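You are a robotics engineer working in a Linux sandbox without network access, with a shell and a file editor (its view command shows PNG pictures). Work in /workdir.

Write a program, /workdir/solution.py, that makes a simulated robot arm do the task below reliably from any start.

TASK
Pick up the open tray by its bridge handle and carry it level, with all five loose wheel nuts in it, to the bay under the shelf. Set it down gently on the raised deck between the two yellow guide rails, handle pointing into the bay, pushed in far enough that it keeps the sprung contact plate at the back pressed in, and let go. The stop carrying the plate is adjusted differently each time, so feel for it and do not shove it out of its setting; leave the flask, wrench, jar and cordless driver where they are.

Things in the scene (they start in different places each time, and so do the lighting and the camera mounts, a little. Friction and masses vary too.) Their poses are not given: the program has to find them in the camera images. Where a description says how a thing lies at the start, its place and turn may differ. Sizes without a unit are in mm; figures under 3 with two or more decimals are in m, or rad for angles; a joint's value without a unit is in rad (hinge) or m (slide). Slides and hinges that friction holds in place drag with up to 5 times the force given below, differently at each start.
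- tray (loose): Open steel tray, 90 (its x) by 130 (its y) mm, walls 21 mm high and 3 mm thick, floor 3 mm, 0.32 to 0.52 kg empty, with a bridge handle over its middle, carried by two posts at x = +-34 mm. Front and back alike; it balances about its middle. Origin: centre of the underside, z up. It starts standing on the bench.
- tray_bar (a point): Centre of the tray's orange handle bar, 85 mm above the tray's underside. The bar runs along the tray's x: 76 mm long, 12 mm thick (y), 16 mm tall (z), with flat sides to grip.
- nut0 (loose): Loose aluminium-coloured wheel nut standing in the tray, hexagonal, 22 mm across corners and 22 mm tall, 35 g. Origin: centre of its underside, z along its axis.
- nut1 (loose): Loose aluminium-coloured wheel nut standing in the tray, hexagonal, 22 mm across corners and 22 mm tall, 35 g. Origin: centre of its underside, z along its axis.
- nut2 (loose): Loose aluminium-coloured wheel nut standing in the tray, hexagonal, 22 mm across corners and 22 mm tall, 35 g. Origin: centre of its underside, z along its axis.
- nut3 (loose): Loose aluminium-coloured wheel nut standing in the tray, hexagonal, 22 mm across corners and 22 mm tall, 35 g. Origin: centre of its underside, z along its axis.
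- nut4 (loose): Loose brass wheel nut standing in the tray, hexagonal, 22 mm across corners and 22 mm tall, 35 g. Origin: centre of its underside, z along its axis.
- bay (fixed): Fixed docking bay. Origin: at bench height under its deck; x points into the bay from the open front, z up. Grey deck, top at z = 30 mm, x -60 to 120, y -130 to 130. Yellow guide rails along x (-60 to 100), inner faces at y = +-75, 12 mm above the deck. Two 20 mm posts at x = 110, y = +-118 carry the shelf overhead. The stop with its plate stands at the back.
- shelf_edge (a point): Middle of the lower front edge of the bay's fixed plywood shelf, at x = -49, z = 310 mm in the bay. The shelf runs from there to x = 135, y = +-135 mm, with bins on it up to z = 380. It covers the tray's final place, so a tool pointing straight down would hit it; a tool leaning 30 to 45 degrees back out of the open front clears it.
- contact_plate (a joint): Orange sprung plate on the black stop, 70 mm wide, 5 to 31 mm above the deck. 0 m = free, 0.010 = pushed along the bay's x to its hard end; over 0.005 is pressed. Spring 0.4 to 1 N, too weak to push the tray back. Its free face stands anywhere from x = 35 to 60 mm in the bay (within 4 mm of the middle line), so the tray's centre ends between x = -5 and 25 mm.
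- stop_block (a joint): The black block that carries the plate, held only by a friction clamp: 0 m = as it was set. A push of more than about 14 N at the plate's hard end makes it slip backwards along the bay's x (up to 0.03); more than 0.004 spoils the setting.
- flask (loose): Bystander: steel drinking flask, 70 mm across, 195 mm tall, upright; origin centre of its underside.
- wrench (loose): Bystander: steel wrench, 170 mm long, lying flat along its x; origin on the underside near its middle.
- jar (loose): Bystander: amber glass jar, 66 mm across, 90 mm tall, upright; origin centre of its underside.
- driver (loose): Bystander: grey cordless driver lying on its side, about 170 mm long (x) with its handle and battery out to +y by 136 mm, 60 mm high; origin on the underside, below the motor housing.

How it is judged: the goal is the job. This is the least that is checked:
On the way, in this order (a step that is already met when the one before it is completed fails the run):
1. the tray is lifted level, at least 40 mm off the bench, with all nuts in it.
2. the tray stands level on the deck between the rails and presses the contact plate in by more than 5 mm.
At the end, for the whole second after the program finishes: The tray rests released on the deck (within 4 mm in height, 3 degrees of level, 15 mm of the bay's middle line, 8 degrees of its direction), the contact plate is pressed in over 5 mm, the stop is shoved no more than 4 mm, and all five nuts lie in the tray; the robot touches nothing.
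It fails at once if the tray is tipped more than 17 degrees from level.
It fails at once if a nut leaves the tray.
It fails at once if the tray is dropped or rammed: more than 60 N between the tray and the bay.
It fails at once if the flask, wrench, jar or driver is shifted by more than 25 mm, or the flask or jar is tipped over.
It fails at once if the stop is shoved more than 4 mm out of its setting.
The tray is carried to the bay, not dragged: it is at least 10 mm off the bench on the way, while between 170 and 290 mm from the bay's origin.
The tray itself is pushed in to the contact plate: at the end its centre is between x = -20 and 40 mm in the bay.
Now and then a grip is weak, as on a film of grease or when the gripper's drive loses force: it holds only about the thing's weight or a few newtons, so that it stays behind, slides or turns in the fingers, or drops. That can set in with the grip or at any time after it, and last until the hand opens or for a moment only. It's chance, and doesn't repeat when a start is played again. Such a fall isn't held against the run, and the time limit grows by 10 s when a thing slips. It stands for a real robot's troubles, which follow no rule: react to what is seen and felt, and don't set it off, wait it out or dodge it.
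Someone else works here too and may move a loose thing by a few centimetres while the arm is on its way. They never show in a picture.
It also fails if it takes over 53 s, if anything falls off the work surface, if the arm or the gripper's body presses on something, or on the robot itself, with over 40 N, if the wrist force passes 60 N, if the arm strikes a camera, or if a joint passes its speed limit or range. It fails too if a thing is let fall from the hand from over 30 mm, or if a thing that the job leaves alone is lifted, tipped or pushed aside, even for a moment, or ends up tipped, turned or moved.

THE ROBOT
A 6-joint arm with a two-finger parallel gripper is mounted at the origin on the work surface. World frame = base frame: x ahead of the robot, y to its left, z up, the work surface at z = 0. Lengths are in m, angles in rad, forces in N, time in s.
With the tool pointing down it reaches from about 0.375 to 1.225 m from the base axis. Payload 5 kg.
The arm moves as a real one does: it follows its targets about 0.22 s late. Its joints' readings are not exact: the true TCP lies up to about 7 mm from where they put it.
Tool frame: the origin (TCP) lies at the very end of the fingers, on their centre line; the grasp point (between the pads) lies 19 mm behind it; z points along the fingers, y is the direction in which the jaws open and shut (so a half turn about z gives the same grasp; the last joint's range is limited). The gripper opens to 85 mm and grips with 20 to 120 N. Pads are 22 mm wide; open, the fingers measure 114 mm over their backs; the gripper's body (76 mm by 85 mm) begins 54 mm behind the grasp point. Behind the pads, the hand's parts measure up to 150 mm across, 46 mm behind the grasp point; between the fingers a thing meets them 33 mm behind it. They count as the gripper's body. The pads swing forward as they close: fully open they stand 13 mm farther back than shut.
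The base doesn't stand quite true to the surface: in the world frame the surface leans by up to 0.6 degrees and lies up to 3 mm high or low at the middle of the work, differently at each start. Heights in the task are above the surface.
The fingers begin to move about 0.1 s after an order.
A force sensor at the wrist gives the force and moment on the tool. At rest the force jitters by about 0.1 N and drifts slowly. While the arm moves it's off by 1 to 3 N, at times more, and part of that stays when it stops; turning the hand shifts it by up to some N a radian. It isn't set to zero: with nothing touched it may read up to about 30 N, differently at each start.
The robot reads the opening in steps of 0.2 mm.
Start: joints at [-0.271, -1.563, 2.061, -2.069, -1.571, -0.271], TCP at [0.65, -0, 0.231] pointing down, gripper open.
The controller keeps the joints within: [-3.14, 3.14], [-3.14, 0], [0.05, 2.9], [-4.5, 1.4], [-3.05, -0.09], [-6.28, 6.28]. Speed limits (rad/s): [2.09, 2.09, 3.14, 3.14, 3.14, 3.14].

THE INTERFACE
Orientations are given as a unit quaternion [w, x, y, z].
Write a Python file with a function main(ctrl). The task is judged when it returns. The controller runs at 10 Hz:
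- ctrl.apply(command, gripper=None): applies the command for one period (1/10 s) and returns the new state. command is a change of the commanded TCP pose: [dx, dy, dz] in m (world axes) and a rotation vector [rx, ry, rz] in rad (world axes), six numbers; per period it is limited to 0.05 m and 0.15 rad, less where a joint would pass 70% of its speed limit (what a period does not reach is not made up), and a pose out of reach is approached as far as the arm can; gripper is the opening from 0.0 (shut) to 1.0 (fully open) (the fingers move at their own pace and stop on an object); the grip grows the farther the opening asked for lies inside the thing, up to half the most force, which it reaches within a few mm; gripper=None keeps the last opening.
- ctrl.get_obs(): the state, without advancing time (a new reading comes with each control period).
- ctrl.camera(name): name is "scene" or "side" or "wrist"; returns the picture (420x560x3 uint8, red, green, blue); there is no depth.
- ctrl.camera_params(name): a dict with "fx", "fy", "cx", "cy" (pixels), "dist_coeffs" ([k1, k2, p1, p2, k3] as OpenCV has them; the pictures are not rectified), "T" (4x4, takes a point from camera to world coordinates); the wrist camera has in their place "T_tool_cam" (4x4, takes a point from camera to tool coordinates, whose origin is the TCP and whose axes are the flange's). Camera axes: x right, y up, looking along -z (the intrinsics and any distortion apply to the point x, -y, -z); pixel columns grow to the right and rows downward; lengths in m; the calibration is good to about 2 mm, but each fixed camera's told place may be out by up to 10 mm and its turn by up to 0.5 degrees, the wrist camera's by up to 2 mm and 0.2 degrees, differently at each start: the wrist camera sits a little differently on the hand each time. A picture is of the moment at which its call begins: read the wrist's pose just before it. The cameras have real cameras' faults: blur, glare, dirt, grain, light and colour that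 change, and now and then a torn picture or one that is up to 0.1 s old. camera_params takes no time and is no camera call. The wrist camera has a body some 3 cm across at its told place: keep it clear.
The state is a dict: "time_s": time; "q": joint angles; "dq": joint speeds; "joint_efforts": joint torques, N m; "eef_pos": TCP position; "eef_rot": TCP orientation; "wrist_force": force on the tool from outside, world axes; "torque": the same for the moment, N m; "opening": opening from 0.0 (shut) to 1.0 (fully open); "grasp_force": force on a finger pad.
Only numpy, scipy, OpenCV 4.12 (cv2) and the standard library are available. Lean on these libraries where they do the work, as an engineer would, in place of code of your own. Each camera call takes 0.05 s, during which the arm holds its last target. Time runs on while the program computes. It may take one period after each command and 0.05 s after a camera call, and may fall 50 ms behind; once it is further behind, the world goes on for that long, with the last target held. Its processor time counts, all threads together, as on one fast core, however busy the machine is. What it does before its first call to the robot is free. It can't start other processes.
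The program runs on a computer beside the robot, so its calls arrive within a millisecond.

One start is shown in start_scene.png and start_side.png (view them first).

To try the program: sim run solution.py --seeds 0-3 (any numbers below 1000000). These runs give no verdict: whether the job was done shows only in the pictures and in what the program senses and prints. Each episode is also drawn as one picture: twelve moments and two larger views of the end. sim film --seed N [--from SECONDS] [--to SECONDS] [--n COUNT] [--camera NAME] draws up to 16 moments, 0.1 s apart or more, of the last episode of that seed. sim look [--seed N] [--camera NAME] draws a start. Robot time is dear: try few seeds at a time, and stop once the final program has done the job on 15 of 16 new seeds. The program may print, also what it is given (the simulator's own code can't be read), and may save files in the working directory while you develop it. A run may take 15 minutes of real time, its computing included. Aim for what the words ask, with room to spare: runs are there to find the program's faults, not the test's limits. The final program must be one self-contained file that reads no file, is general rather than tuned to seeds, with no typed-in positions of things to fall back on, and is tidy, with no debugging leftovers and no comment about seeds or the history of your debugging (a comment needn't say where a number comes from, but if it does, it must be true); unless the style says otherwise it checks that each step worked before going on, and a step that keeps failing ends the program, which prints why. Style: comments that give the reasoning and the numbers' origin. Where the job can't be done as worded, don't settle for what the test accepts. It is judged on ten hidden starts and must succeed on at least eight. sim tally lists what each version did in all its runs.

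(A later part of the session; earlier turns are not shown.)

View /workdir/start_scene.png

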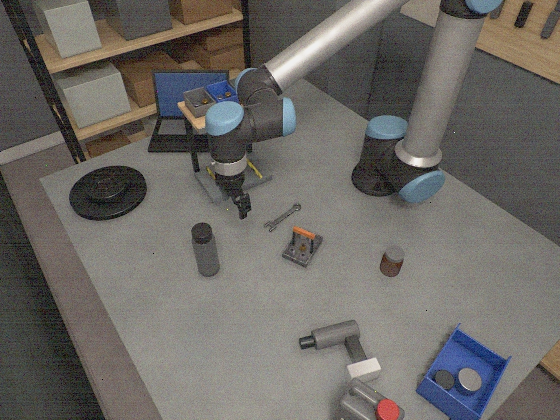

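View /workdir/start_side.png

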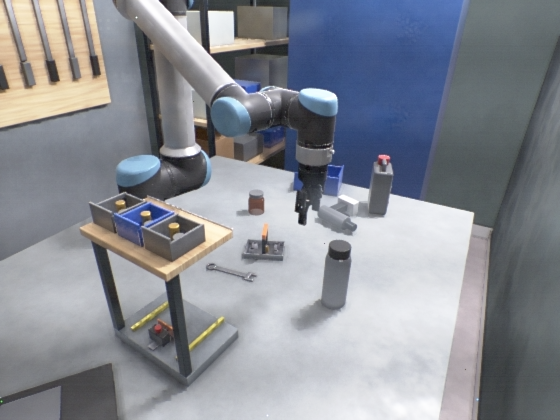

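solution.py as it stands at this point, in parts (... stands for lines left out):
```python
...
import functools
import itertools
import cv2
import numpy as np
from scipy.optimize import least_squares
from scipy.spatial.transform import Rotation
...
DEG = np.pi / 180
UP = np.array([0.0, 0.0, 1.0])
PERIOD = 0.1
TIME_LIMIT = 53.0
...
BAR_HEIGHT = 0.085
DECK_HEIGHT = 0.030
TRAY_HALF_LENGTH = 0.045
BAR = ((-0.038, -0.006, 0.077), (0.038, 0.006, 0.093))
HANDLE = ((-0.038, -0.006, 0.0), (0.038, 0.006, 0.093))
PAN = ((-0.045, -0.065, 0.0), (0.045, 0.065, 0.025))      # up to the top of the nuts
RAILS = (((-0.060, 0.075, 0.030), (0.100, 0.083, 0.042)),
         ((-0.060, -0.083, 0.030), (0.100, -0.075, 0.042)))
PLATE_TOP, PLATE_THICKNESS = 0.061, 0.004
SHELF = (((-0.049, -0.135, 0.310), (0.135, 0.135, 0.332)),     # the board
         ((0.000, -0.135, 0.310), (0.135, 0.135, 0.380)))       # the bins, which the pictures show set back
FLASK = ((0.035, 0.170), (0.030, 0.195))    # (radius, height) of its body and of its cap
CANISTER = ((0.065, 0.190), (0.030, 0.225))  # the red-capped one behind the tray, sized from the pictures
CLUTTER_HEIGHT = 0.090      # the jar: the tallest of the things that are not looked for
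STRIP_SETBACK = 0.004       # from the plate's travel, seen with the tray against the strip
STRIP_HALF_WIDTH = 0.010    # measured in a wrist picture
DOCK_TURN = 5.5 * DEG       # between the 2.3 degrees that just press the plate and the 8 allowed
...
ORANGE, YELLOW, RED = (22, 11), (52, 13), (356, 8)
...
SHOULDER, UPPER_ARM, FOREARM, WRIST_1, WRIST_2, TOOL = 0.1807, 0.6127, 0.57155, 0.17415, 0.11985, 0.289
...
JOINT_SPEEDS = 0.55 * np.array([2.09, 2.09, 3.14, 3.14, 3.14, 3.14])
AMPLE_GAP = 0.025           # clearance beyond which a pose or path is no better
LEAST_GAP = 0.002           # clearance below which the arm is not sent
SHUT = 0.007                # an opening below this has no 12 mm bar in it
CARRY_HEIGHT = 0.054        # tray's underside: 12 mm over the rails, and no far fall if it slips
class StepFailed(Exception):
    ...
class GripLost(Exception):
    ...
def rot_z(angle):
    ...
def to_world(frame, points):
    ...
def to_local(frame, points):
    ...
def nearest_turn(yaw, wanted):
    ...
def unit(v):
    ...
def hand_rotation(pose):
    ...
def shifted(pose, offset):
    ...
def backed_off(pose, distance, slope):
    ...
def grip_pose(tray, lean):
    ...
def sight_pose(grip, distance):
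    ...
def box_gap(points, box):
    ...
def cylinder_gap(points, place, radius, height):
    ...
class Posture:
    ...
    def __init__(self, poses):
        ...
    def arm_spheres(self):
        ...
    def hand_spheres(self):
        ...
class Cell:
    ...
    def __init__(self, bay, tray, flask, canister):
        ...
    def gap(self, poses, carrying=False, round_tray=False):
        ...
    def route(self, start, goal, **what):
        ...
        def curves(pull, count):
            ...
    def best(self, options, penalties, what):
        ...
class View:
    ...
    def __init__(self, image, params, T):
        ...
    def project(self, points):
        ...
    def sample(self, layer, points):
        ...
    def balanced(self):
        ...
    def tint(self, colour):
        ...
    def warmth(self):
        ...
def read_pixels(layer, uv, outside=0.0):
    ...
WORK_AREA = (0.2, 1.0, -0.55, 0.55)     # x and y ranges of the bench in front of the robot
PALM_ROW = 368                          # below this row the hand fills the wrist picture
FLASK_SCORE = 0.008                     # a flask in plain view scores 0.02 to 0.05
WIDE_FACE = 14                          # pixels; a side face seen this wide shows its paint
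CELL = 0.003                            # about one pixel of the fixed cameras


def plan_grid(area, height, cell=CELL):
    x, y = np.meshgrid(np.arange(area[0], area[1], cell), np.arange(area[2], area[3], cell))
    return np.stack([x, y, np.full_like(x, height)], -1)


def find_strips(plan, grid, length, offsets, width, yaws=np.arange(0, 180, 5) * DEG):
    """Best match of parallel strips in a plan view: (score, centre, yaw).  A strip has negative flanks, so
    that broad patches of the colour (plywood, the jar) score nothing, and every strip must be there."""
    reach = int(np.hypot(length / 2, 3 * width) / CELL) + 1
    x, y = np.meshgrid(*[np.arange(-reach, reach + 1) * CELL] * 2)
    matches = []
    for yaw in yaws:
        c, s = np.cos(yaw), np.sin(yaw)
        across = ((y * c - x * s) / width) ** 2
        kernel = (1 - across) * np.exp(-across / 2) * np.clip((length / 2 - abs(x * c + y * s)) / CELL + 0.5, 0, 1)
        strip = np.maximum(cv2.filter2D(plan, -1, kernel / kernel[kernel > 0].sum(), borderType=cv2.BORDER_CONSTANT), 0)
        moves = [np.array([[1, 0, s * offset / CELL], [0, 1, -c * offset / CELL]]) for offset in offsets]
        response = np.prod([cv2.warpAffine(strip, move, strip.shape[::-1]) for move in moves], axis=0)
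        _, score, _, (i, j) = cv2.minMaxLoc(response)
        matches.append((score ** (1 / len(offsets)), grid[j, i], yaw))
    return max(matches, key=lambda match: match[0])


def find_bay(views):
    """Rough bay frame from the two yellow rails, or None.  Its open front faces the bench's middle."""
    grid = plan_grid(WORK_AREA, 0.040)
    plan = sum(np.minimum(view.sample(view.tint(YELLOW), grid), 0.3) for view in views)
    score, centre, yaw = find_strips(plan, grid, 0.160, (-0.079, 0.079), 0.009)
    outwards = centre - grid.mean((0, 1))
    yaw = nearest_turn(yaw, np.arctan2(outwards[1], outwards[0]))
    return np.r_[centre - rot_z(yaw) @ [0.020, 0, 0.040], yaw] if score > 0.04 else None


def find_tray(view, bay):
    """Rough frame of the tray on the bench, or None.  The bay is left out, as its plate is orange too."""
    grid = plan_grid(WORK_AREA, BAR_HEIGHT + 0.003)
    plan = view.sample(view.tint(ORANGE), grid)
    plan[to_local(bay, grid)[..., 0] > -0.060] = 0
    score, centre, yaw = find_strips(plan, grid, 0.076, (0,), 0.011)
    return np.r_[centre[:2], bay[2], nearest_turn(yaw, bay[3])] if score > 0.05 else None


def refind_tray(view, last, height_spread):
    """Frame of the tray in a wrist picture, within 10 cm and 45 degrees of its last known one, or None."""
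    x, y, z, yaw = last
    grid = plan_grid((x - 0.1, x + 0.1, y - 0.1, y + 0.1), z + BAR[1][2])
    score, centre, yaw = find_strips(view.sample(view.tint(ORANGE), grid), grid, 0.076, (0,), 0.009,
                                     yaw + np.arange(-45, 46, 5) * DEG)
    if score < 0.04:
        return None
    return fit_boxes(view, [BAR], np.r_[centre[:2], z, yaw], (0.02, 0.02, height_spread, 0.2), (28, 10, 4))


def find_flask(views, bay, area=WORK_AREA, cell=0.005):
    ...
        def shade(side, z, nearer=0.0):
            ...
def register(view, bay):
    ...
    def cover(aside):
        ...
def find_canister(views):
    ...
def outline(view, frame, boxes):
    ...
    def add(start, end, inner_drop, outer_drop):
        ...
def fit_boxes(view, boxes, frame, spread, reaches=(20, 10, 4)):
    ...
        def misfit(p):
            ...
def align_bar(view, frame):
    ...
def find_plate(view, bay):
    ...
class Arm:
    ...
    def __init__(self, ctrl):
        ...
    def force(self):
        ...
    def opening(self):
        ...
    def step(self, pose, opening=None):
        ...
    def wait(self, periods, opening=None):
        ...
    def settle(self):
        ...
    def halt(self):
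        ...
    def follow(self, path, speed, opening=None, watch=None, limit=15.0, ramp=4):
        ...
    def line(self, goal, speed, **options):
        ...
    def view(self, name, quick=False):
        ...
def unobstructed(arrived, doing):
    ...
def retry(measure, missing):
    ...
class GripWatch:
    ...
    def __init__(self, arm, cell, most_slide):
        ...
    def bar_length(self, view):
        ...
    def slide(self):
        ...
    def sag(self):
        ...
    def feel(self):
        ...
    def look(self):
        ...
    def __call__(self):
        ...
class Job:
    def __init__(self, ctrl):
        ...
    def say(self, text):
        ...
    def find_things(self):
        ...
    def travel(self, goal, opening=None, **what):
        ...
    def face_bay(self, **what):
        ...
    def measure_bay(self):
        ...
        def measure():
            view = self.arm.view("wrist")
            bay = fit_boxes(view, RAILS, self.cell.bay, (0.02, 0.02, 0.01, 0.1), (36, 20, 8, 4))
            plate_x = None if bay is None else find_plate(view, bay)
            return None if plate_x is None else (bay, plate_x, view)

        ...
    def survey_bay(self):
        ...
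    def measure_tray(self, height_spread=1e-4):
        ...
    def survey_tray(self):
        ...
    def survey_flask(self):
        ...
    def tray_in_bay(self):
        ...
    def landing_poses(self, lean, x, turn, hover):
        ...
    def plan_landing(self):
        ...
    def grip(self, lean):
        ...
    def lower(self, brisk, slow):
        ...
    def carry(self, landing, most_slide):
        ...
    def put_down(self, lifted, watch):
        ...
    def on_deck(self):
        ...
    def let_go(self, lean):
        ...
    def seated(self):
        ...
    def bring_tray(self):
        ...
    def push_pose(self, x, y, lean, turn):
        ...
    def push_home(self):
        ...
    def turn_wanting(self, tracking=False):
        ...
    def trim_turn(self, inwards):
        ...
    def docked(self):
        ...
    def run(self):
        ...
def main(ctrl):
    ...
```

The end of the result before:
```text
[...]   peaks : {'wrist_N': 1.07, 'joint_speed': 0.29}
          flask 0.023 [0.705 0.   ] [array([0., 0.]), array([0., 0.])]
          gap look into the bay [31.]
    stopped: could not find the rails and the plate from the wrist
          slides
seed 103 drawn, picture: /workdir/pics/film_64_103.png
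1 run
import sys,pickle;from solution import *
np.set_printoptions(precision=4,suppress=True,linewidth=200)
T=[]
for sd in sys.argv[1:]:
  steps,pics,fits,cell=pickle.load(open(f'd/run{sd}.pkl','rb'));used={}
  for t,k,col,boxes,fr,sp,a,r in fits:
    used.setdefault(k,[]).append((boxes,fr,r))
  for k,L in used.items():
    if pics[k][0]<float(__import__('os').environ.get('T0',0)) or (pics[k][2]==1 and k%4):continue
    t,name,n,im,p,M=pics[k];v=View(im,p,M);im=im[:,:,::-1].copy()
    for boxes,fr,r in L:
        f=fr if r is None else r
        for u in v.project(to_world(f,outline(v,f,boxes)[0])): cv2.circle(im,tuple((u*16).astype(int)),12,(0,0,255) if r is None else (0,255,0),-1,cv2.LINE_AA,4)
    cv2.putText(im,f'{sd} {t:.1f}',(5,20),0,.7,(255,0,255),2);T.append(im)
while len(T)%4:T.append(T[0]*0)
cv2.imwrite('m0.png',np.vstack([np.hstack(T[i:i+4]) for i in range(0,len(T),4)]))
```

```bash
cd /workdir && cat > t103.py <<'EOF'
import pickle;from solution import *
np.set_printoptions(precision=4,suppress=True,linewidth=200)
steps,pics,fits,cell=pickle.load(open('d/run103.pkl','rb'))
for t,k,_,boxes,fr,sp,a,r in fits: print(t,k,fr,r)
T=[]
for k in (0,1,2):
    t,name,n,im,p,M=pics[k];v=View(im,p,M);im=im[:,:,::-1].copy()
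    for u in v.project(to_world(fr,outline(v,fr,RAILS)[0])): cv2.circle(im,tuple((u*16).astype(int)),12,(0,0,255),-1,cv2.LINE_AA,4)
    T.append(im)
    if k==2: T.append(cv2.cvtColor(np.clip(v.warmth()*2,0,255).astype('u1'),cv2.COLOR_GRAY2BGR)); print(fit_boxes(v,RAILS,fr,(0.02,0.02,0.01,0.1),(36,20,8,4)))
cv2.imwrite('m0.png',np.vstack([np.hstack(T[:2]),np.hstack(T[2:])]))
EOF
python3 t103.py
```

View /workdir/m0.png

```text
3.0667 2 [ 0.4378 -0.2547  0.     -1.309 ] [ 0.4518 -0.2538  0.0031 -1.4904]
3.2167 3 [ 0.4378 -0.2547  0.     -1.309 ] [ 0.4516 -0.2538  0.0031 -1.4903]
3.3667 4 [ 0.4378 -0.2547  0.     -1.309 ] [ 0.4516 -0.2536  0.0032 -1.4902]
[ 0.4518 -0.2538  0.0031 -1.4904]
```

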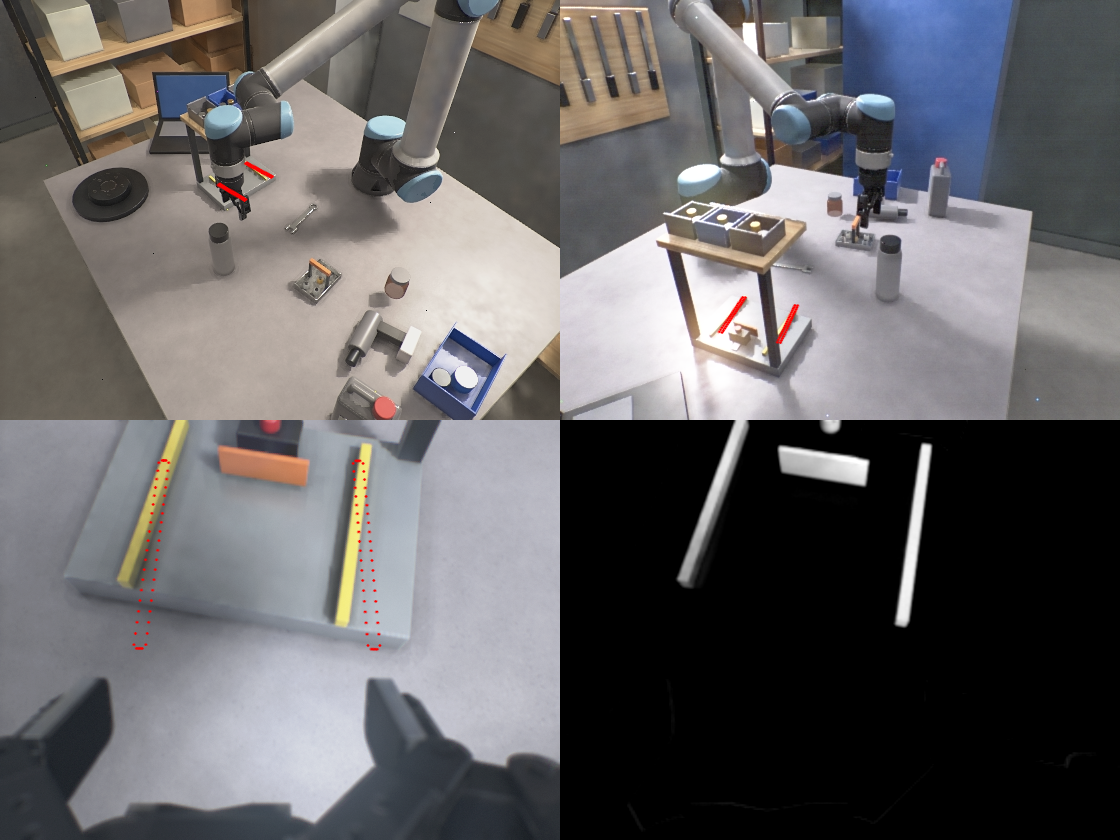

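```bash
cd /workdir && ls d | tr '\n' ' '; cat > t104.py <<'EOF'
import pickle,glob;from solution import *
np.set_printoptions(precision=1,suppress=True,linewidth=200)
T=[]
for f in sorted(glob.glob('d/run*.pkl')):
    try: steps,pics,fits,cell=pickle.load(open(f,'rb'))
    except Exception as e: print(f,e);continue
    vs=[View(p[3],p[4],p[5]) for p in pics[:2]]
    b=find_bay(vs); r=fits[0][-1]
    if r is None: print(f,None);continue
    print(f,to_local(r,b[:3])*1000,round((b[3]-r[3])/DEG,1), r[:2]*1000, round(r[3]/DEG))
    g=to_world(r,plan_grid((-.13,.17,-.15,.15),.04))
    T.append(np.vstack([cv2.resize(np.clip(v.sample(v.tint(YELLOW),g)*255/.3,0,255),None,fx=1.5,fy=1.5) for v in vs]))
    cv2.putText(T[-1],f[5:-4],(2,15),0,.5,255)
while len(T)%9:T.append(T[0]*0)
cv2.imwrite('m0.png',np.vstack([np.hstack(T[i:i+9]) for i in range(0,len(T),9)]))
EOF
python3 t104.py
```

View /workdir/m0.png

```text
layouts.pkl probe.pkl run0.pkl run1.pkl run10.pkl run103.pkl run11.pkl run12.pkl run13.pkl run14.pkl run15.pkl run16.pkl run17.pkl run18.pkl run19.pkl run2.pkl run21.pkl run22.pkl run3.pkl run4.pkl run5.pkl run6.pkl run7.pkl run8.pkl run9.pkl start0.pkl start1.pkl start10.pkl start11.pkl start12.pkl start13.pkl start14.pkl start15.pkl start16.pkl start17.pkl start18.pkl start19.pkl start2.pkl start20.pkl start21.pkl start22.pkl start23.pkl start3.pkl start4.pkl start5.pkl start6.pkl start7.pkl start8.pkl start9.pkl d/run0.pkl [  9.9 -13.3  -6.7] -1.7 [ 551.6 -198.1] -113
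d/run1.pkl [-11.8   3.1  -5. ] -0.7 [ 473.8 -259.6] -94
d/run10.pkl [ -8.1 -13.9  -3.8] -1.1 [ 592.3 -219.4] -109
d/run103.pkl [ -0.2 -14.   -3.1] 10.4 [ 451.8 -253.8] -85
d/run11.pkl [ 7.5 -0.9 -1.4] -1.9 [ 455.2 -291.4] -113
d/run12.pkl [  3.1 -13.6 -10.9] 3.1 [ 624.1 -303.9] -108
d/run13.pkl [  4.1 -10.1  -4.7] 0.4 [ 603.  -226.4] -105
d/run14.pkl [ 8.6  0.5 -6.8] 0.4 [ 542.  -269.5] -85
d/run15.pkl [-2.6 -7.2 -1.7] 5.2 [ 497.7 -156.7] -105
d/run16.pkl [-11.4  -3.7  -9. ] 2.5 [ 510.6 -212.2] -103
d/run17.pkl [-6.9  1.3 -4.3] -3.0 [ 472.5 -348.2] -102
d/run18.pkl [-3.6 -9.1 -8. ] 1.5 [ 640.  -117.9] -112
d/run19.pkl [-6.6 -3.8 -2.4] 2.2 [ 432.8 -172.8] -112
d/run2.pkl [-23.5  -8.8  -0.9] 1.1 [ 539.6 -202.3] -111
d/run21.pkl [ 1.5 -5.5 -9.3] 1.1 [ 482.5 -276.8] -111
d/run22.pkl [ -7.2 -15.1  -4.4] 2.2 [ 508.8 -252.8] -92
d/run3.pkl [-5.3  5.5 -2. ] -0.4 [ 510.8 -297.9] -95
d/run4.pkl [ 0.9 -8.9 -7.2] 1.3 [ 569.5 -284.6] -111
d/run5.pkl [12.9  0.1 -1.5] -0.4 [ 595.3 -281.2] -105
d/run6.pkl [-0.7  2.7 -7.5] 1.4 [ 638.7 -230.5] -101
d/run7.pkl [ -1.4 -13.3  -5.2] 1.6 [ 637.6 -235.8] -107
d/run8.pkl [13.  -2.1 -5.3] -2.1 [ 426.6 -171.9] -88
d/run9.pkl [-10.6  -5.6  -5.7] -1.8 [ 511.9 -201.4] -88
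[ WARN:0@9.535] global loadsave.cpp:1063 imwrite_ Unsupported depth image for selected encoder is fallbacked to CV_8U.
```

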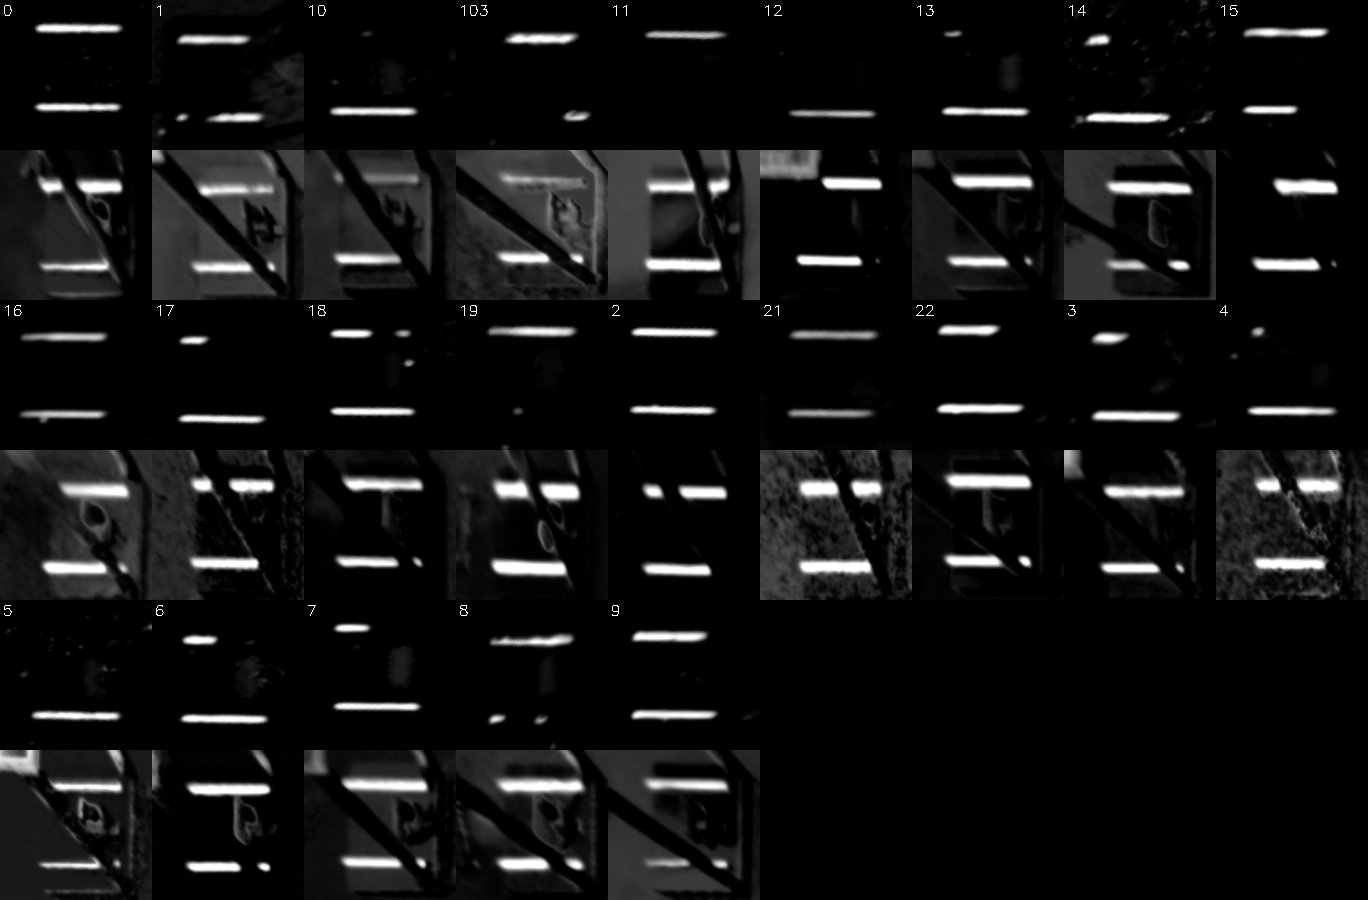

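```bash
cd /workdir && cp solution.py v63.py && python3 - <<'EOF'
s=open('solution.py').read()
def rep(a,b):
    global s
    assert s.count(a)==1,(s.count(a),a)
    s=s.replace(a,b)
rep('''def find_strips(plan, grid, length, offsets, width, yaws=np.arange(0, 180, 5) * DEG):
    """Best match of parallel strips in a plan view: (score, centre, yaw).  A strip has negative flanks, so
    that broad patches of the colour (plywood, the jar) score nothing, and every strip must be there."""
''','''def find_strips(plans, grid, length, offsets, width, yaws=np.arange(0, 180, 5) * DEG, slack=0):
    """Best match of parallel strips in plan views: (score, centre, yaw).  A strip has negative flanks, so
    that broad patches of the colour (plywood, the jar) score nothing, and every strip must be there.
    Each view may be out by `slack` cells; without that, a skewed strip would bridge two that disagree."""
    box = (2 * slack + 1,) * 2
''')
rep('''        strip = np.maximum(cv2.filter2D(plan, -1, kernel / kernel[kernel > 0].sum(), borderType=cv2.BORDER_CONSTANT), 0)
''','''        kernel /= kernel[kernel > 0].sum()
        strips = [np.maximum(cv2.filter2D(plan, -1, kernel, borderType=cv2.BORDER_CONSTANT), 0) for plan in plans]
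        strip = cv2.blur(sum(cv2.dilate(strip, np.ones(box)) for strip in strips), box)
''')
rep('''    plan = sum(np.minimum(view.sample(view.tint(YELLOW), grid), 0.3) for view in views)
    score, centre, yaw = find_strips(plan, grid, 0.160, (-0.079, 0.079), 0.009)
''','''    plans = [np.minimum(view.sample(view.tint(YELLOW), grid), 0.3) for view in views]
    score, centre, yaw = find_strips(plans, grid, 0.160, (-0.079, 0.079), 0.009, slack=3)
''')
rep('''def find_tray(view, bay):''','''def refind_bay(view, last):
    """Bay frame from a wrist picture, within some 5 cm and 20 degrees of the last known one, or None."""
    x, y, z, yaw = last
    grid = plan_grid((x - 0.19, x + 0.19, y - 0.19, y + 0.19), z + 0.040)
    score, centre, yaw = find_strips([np.minimum(view.sample(view.tint(YELLOW), grid), 0.3)], grid,
                                     0.160, (-0.079, 0.079), 0.009, yaw + np.arange(-20, 21, 2.5) * DEG)
    if score < 0.04:
        return None
    rough = np.r_[centre - rot_z(yaw) @ [0.020, 0, 0.040], yaw]
    return fit_boxes(view, RAILS, rough, (0.02, 0.02, 0.01, 0.1), (36, 20, 8, 4))


def find_tray(view, bay):''')
rep("find_strips(plan, grid, 0.076, (0,), 0.011)","find_strips([plan], grid, 0.076, (0,), 0.011)")
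rep("find_strips(view.sample(view.tint(ORANGE), grid), grid, 0.076, (0,), 0.009,","find_strips([view.sample(view.tint(ORANGE), grid)], grid, 0.076, (0,), 0.009,")
open('solution.py','w').write(s)
EOF
cat > t105.py <<'EOF'
import pickle,glob,time,v63;from solution import *
np.set_printoptions(precision=1,suppress=True,linewidth=200)
rng=np.random.default_rng(0)
for f in sorted(glob.glob('d/run*.pkl')):
    steps,pics,fits,cell=pickle.load(open(f,'rb'))
    vs=[View(p[3],p[4],p[5]) for p in pics[:2]]
    t=time.process_time();b=find_bay(vs);t=time.process_time()-t; b0=v63.find_bay(vs); r0=fits[0][-1]
    p=pics[fits[0][1]];w=View(p[3],p[4],p[5]);t2=time.process_time();r=refind_bay(w,b);t2=time.process_time()-t2
    e=lambda a,r: None if a is None else np.r_[to_local(r,a[:3])*1000,(a[3]-r[3])/DEG]
    ends=w.project(to_world(r,np.array(RAILS).reshape(-1,3)))
    worst=0
    for k in range(6):
        q=refind_bay(w,r+rng.uniform(-1,1,4)*[.04,.04,.008,.25]); worst=max(worst,99 if q is None else abs(e(q,r)).max())
    last=[x for x in fits if len(x[3])==2][-1]; p=pics[last[1]]; q=refind_bay(View(p[3],p[4],p[5]),last[4])
    print(f[5:-4],'old',e(b0,r)[[0,1,3]],'new',e(b,r)[[0,1,3]],'fit',e(r0,r),'ends',ends.min(0),ends.max(0),'worst %.1f'%worst,'last',e(q,last[-1]),'%.2f %.2f'%(t,t2), find_plate(w,r) and round(find_plate(w,r)*1000,1))
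for f in sorted(glob.glob('d/start*.pkl')):
    d=pickle.load(open(f,'rb'));break
print(type(d), d.keys() if hasattr(d,'keys') else len(d))
EOF
python3 t105.py; head -12 off1.py
```

```text
0 old [  9.9 -13.3  -1.7] new [  8.7 -10.5  -1.7] fit [-0. -0.  0.  0.] ends [127.7  42.7] [361.9 248.2] worst 0.0 last [-0.  0. -0.  0.] 0.73 0.06 49.4
1 old [-11.8   3.1  -0.7] new [-2.8  3.8 -0.7] fit [-0.  0.  0. -0.] ends [154.7  23.7] [380.9 215.9] worst 0.0 last [-0. -0.  0.  0.] 0.72 0.05 57.8
10 old [ -8.1 -13.9  -1.1] new [ -8.1 -13.9  -1.1] fit [-0.  0.  0. -0.] ends [134.6  27.2] [360.9 221.1] worst 0.0 last [ 0.  0. -0. -0.] 0.69 0.05 46.3
103 old [-30.1 -14.   10.5] new [-3.1 -6.7  0.5] fit [-29.9  -0.1   0.1   0.1] ends [131.6  -5. ] [362.2 207.9] worst 0.4 last [30.3  0.  -0.2 -0.1] 0.74 0.06 53.6
11 old [ 7.5 -0.9 -1.9] new [ 7.5 -0.9 -1.9] fit [ 0. -0. -0. -0.] ends [149.1  44.2] [378.4 246.4] worst 0.0 last [-0.1  0.   0.  -0. ] 0.68 0.06 59.5
12 old [  3.1 -13.6   3.1] new [  8.8 -11.7   3.1] fit [-0. -0.  0.  0.] ends [120.2  28.1] [354.1 238.6] worst 0.0 last [ 0. -0. -0.  0.] 0.73 0.06 57.5
13 old [  4.1 -10.1   0.4] new [  4.1 -10.1   0.4] fit [-0. -0.  0. -0.] ends [131.4  39.4] [362.1 238.2] worst 0.0 last [-0. -0.  0. -0.] 0.71 0.05 58.4
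14 old [8.6 0.5 0.4] new [-3.3  1.5  0.4] fit [ 0. -0. -0.  0.] ends [145.4  41.7] [378.9 244. ] worst 0.0 last [ 0.  0. -0.  0.] 0.68 0.06 47.0
15 old [-2.6 -7.2  5.2] new [-5.6 -6.2  0.2] fit [-0.  0.  0.  0.] ends [133.2  28.7] [358.1 238.7] worst 0.0 last [-0. -0.  0.  0.] 0.71 0.05 43.1
16 old [-11.4  -3.7   2.5] new [ 3.9 -3.4  2.5] fit [-0.  0.  0. -0.] ends [139.9  17.6] [368.6 218.9] worst 0.0 last [-0. -0.  0.  0.] 0.70 0.06 36.8
17 old [-6.9  1.3 -3. ] new [-4.   0.2  2. ] fit [-0. -0. -0.  0.] ends [152.3  26.1] [381.2 226.8] worst 0.0 last [-0.1 -0.   0.   0. ] 0.71 0.06 54.7
18 old [-3.6 -9.1  1.5] new [ -6.4 -10.2   1.5] fit [-0.  0. -0. -0.] ends [131.7  27.1] [362.1 228.1] worst 0.0 last [ 0. -0.  0.  0.] 0.71 0.06 47.3
19 old [-6.6 -3.8  2.2] new [ 0.1 -4.3  2.2] fit [ 0. -0. -0.  0.] ends [141.9  28.3] [367.4 227.8] worst 0.0 last [-0. -0.  0. -0.] 0.70 0.06 43.4
2 old [-23.5  -8.8   1.1] new [-13.4  -1.7   1.1] fit [-0. -0.  0. -0.] ends [140.7  18.2] [361.5 207.5] worst 0.0 last [ 0.  0.  0. -0.] 0.69 0.05 43.2
21 old [ 1.5 -5.5  1.1] new [ 1.5 -5.5  1.1] fit [ 0.  0. -0.  0.] ends [135.7  31.7] [368.9 234.1] worst 0.0 last [ 0.  0. -0. -0.] 0.71 0.05 59.2
22 old [ -7.2 -15.1   2.2] new [ -7.2 -15.1   2.2] fit [-0.  0. -0. -0.] ends [125.   25.8] [351.5 225.6] worst 0.0 last [-0. -0.  0.  0.] 0.71 0.06 36.6
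3 old [-5.3  5.5 -0.4] new [-2.3  5.8 -0.4] fit [-0. -0. -0.  0.] ends [158.1  27.3] [382.4 217.3] worst 0.0 last [0. 0. 0. 0.] 0.67 0.05 54.1
4 old [ 0.9 -8.9  1.3] new [ 3.7 -7.8  1.3] fit [-0.  0.  0. -0.] ends [131.6  32.7] [362.9 234.3] worst 0.0 last [-0. -0. -0. -0.] 0.70 0.07 57.7
5 old [12.9  0.1 -0.4] new [12.9  0.1 -0.4] fit [ 0.  0. -0.  0.] ends [147.2  51.4] [378.2 251.2] worst 0.1 last [-0.1 -0.   0.   0. ] 0.69 0.06 37.4
6 old [-0.7  2.7  1.4] new [-0.7  2.7  1.4] fit [ 0. -0. -0. -0.] ends [148.5  30.6] [379.6 232.6] worst 0.0 last [-0.  0.  0.  0.] 0.71 0.06 52.4
7 old [ -1.4 -13.3   1.6] new [  1.5 -12.5   1.6] fit [-0. -0.  0.  0.] ends [126.2  31.7] [355.2 232.5] worst 0.0 last [ 0.  0. -0. -0.] 0.71 0.06 55.9
8 old [13.  -2.1 -2.1] new [ 7.1  1.1 -2.1] fit [ 0. -0. -0. -0.] ends [149.3  49.2] [384.1 258.1] worst 0.0 last [ 0.  0. -0. -0.] 0.69 0.06 38.0
9 old [-10.6  -5.6  -1.8] new [-10.6  -5.6  -1.8] fit [-0. -0.  0. -0.] ends [142.7  23.2] [369.8 219.8] worst 0.0 last [ 0.  0. -0. -0.] 0.71 0.05 35.9
<class 'dict'> dict_keys(['o', 'scene', 'side', 'wrist'])
from solution import *
import pickle,time
np.set_printoptions(precision=3,suppress=True,linewidth=200)
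print(Posture(np.array([[.65,0,.2313,0,0,0]])).joints)
class A: pass
for i in range(24):
    D=pickle.load(open(f'd/start{i}.pkl','rb'));t0=time.process_time()
    V=[View(np.median(D[c][1],0),D[c][0],D[c][0]['T']) for c in ('scene','side')]
    bay=find_bay(V);tray=find_tray(V[0],bay);s,fl=find_flask(V,bay);t1=time.process_time()
    j=Job.__new__(Job);j.cell=c=Cell(bay,tray,fl,find_canister(V));c.plate_x=.06
    out=f'{i} {c.canister} '
    pose=[np.array([.65,0,.2313,0,0,0])]
```

```bash
cd /workdir && python3 - <<'EOF'
s=open('solution.py').read()
a="bay = fit_boxes(view, RAILS, self.cell.bay, (0.02, 0.02, 0.01, 0.1), (36, 20, 8, 4))"
assert s.count(a)==1
open('solution.py','w').write(s.replace(a,"bay = refind_bay(view, self.cell.bay)"))
EOF
awk 'length>120{print FNR": "length}' solution.py; md5sum solution.py; sim run solution.py --seeds 103-107 | sed 's/(forces smoothed[^)]*)//' | tee fin2.txt
```

```text
7cf06a7fd182e11806bab19cc72d742a  solution.py
seed 103: ran (37.35 s, 0.95 s of it while the program computed)
  peaks : {'wrist_N': 8.38, 'joint_speed': 0.46}
  printed:
      3.4 s  bay measured, plate at x = 53.0 mm
      5.5 s  lean 52 deg, landing at x = -22 mm, turned 5.5 deg
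     11.6 s  tray lifted, 7.6 N
     18.5 s  tray set down, +0.7 mm from the expected height
     20.1 s  pushing with lean 46 deg, turned 0 deg
     28.0 s  stop felt +5.8 mm from where it was seen
     28.1 s  trimming the tray's turn by +1.0 deg
     35.9 s  plate pressed 6.6 mm, tray -1.0 mm off the middle, turned 5.1 deg
    done: the tray is docked
seed 104: ran (35.67 s, 0.87 s of it while the program computed)
  peaks : {'wrist_N': 7.3, 'joint_speed': 0.46}
  printed:
      3.6 s  bay measured, plate at x = 52.5 mm
      5.8 s  lean 58 deg, landing at x = -22 mm, turned 5.5 deg
     13.0 s  tray lifted, 6.6 N
     20.0 s  tray set down, +1.6 mm from the expected height
     21.6 s  pushing with lean 46 deg, turned 10 deg
     29.4 s  stop felt +5.5 mm from where it was seen
     34.2 s  plate pressed 6.0 mm, tray +0.4 mm off the middle, turned 4.8 deg
    done: the tray is docked
seed 105: ran (32.99 s, 0.84 s of it while the program computed)
  peaks : {'wrist_N': 8.15, 'joint_speed': 0.42}
  printed:
      3.4 s  bay measured, plate at x = 50.8 mm
      5.3 s  lean 52 deg, landing at x = -22 mm, turned 5.5 deg
     11.5 s  tray lifted, 8.8 N
     17.6 s  tray set down, +1.5 mm from the expected height
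     19.2 s  pushing with lean 46 deg, turned 0 deg
     26.7 s  stop felt +4.9 mm from where it was seen
     31.5 s  plate pressed 6.8 mm, tray -1.6 mm off the middle, turned 5.3 deg
    done: the tray is docked
seed 106: ran (32.89 s, 0.94 s of it while the program computed)
  peaks : {'wrist_N': 7.25, 'joint_speed': 0.51}
  printed:
      3.5 s  bay measured, plate at x = 43.7 mm
      5.5 s  lean 50 deg, landing at x = -42 mm, turned 5.5 deg
     11.0 s  tray lifted, 6.5 N
     17.2 s  tray set down, +2.1 mm from the expected height
     18.8 s  pushing with lean 46 deg, turned 30 deg
     26.7 s  stop felt +5.2 mm from where it was seen
     31.4 s  plate pressed 6.0 mm, tray -0.8 mm off the middle, turned 5.5 deg
    done: the tray is docked
seed 107: ran (44.74 s, 0.84 s of it while the program computed)
  peaks : {'wrist_N': 9.98, 'joint_speed': 0.43}
  printed:
      3.3 s  bay measured, plate at x = 39.4 mm
      4.9 s  lean 52 deg, landing at x = -22 mm, turned 5.5 deg
     12.5 s  the tray slid in the fingers
     15.4 s  lean 52 deg, landing at x = -22 mm, turned 5.5 deg
     21.4 s  tray lifted, 6.4 N
     27.4 s  tray set down, -0.4 mm from the expected height
     29.0 s  pushing with lean 46 deg, turned 0 deg
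     35.7 s  stop felt +4.6 mm from where it was seen
     35.8 s  trimming the tray's turn by +0.8 deg
     43.3 s  plate pressed 6.7 mm, tray -0.7 mm off the middle, turned 5.1 deg
    done: the tray is docked
seed 103 drawn, picture: /workdir/pics/film_69_103.png
seed 104 drawn, picture: /workdir/pics/film_69_104.png
seed 105 drawn, picture: /workdir/pics/film_69_105.png
seed 106 drawn, picture: /workdir/pics/film_69_106.png
seed 107 drawn, picture: /workdir/pics/film_69_107.png
5 run
```

View /workdir/pics/film_69_107.png

```bash
cd /workdir && sim run solution.py --seeds 108-111 | sed 's/(forces smoothed[^)]*)//' | tee fin3.txt
```

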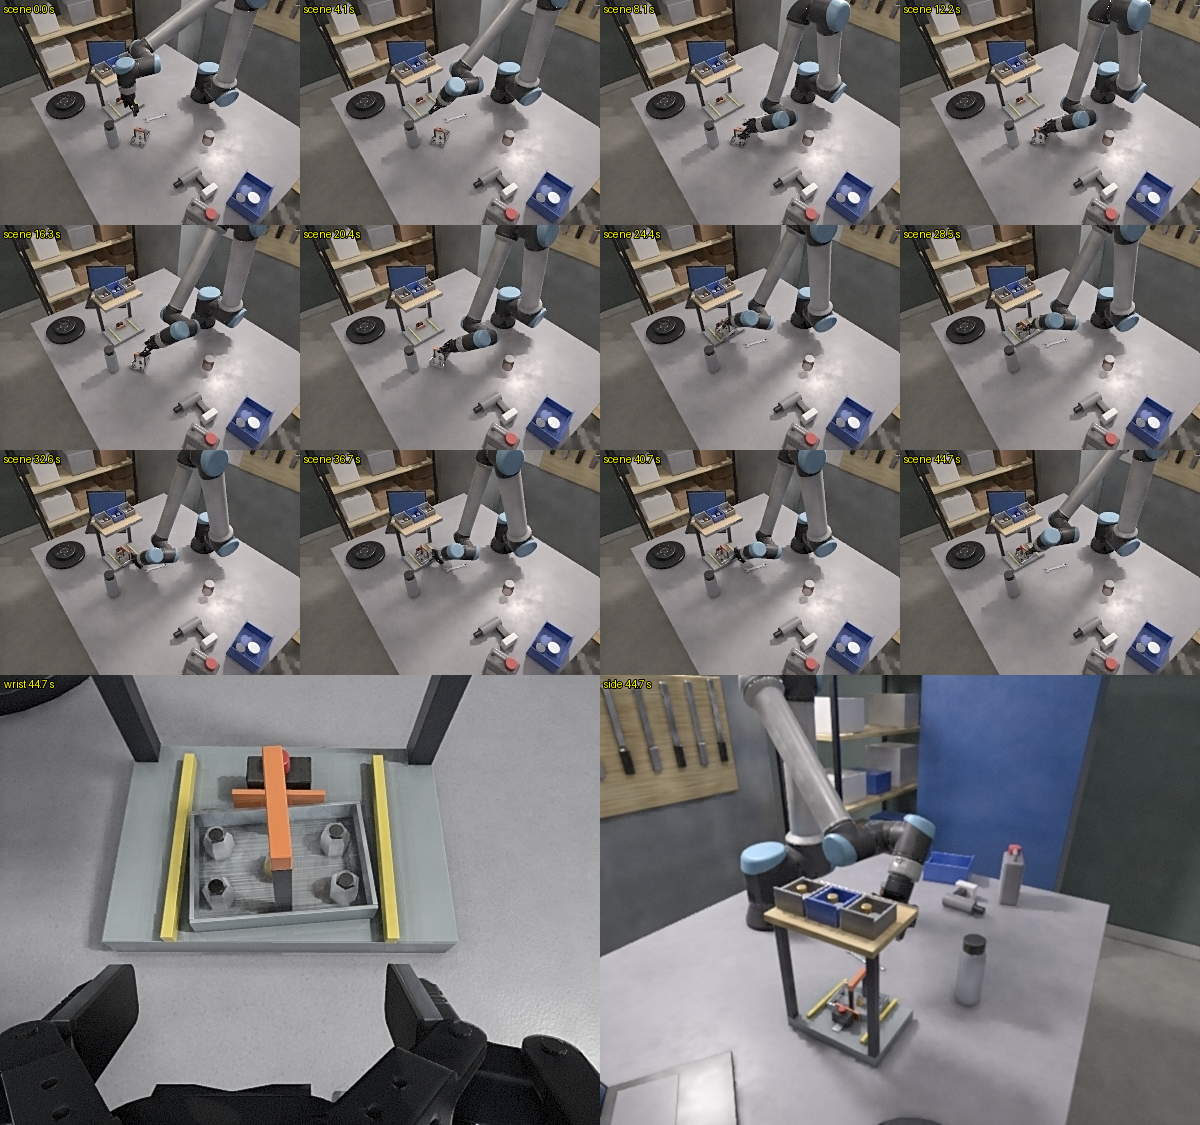

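```text
seed 108: ran (32.99 s, 0.89 s of it while the program computed)
  peaks : {'wrist_N': 9.97, 'joint_speed': 0.42}
  printed:
      3.5 s  bay measured, plate at x = 46.3 mm
      5.4 s  lean 54 deg, landing at x = -22 mm, turned 5.5 deg
     11.7 s  tray lifted, 7.7 N
     17.2 s  tray set down, +7.2 mm from the expected height
     18.8 s  pushing with lean 46 deg, turned 0 deg
     26.7 s  stop felt +6.1 mm from where it was seen
     31.5 s  plate pressed 6.8 mm, tray -0.1 mm off the middle, turned 5.6 deg
    done: the tray is docked
seed 109: ran (33.86 s, 0.91 s of it while the program computed)
  peaks : {'wrist_N': 7.5, 'joint_speed': 0.47}
  printed:
      3.6 s  bay measured, plate at x = 49.1 mm
      5.3 s  lean 66 deg, landing at x = -22 mm, turned 5.5 deg
     12.7 s  tray lifted, 8.2 N
     18.7 s  tray set down, +0.7 mm from the expected height
     20.3 s  pushing with lean 54 deg, turned 0 deg
     27.6 s  stop felt +3.7 mm from where it was seen
     32.4 s  plate pressed 6.6 mm, tray -2.4 mm off the middle, turned 4.8 deg
    done: the tray is docked
seed 110: ran (37.38 s, 0.97 s of it while the program computed)
  peaks : {'wrist_N': 7.08, 'joint_speed': 0.5}
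  printed:
      3.3 s  bay measured, plate at x = 34.8 mm
      5.4 s  lean 58 deg, landing at x = -22 mm, turned 8.0 deg
     12.6 s  tray lifted, 6.7 N
     19.3 s  tray set down, +1.5 mm from the expected height
     20.9 s  pushing with lean 46 deg, turned 20 deg
     28.0 s  stop felt +5.8 mm from where it was seen
     28.1 s  trimming the tray's turn by -1.7 deg
     35.9 s  plate pressed 9.5 mm, tray -3.5 mm off the middle, turned 4.9 deg
    done: the tray is docked
seed 111: ran (34.85 s, 0.85 s of it while the program computed)
  peaks : {'wrist_N': 10.05, 'joint_speed': 0.43}
  printed:
      3.4 s  bay measured, plate at x = 41.4 mm
      4.7 s  lean 52 deg, landing at x = -22 mm, turned 5.5 deg
     10.9 s  tray lifted, 6.6 N
     16.7 s  tray set down, -0.8 mm from the expected height
     18.3 s  pushing with lean 46 deg, turned 0 deg
     25.6 s  stop felt +5.2 mm from where it was seen
     25.7 s  trimming the tray's turn by +1.8 deg
     33.4 s  plate pressed 6.4 mm, tray -0.5 mm off the middle, turned 5.1 deg
    done: the tray is docked
seed 108 drawn, picture: /workdir/pics/film_73_108.png
seed 109 drawn, picture: /workdir/pics/film_73_109.png
seed 110 drawn, picture: /workdir/pics/film_73_110.png
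seed 111 drawn, picture: /workdir/pics/film_73_111.png
4 run
```

```bash
cd /workdir && sim film --seed 108 --from 14.5 --to 19 --n 16 --camera wrist; sim film --seed 110 --from 3.0 --to 37 --n 16 --camera wrist
```

```text
picture: /workdir/pics/part_6_108.png
picture: /workdir/pics/part_7_110.png
```

View /workdir/pics/part_6_108.png

View /workdir/pics/part_7_110.png

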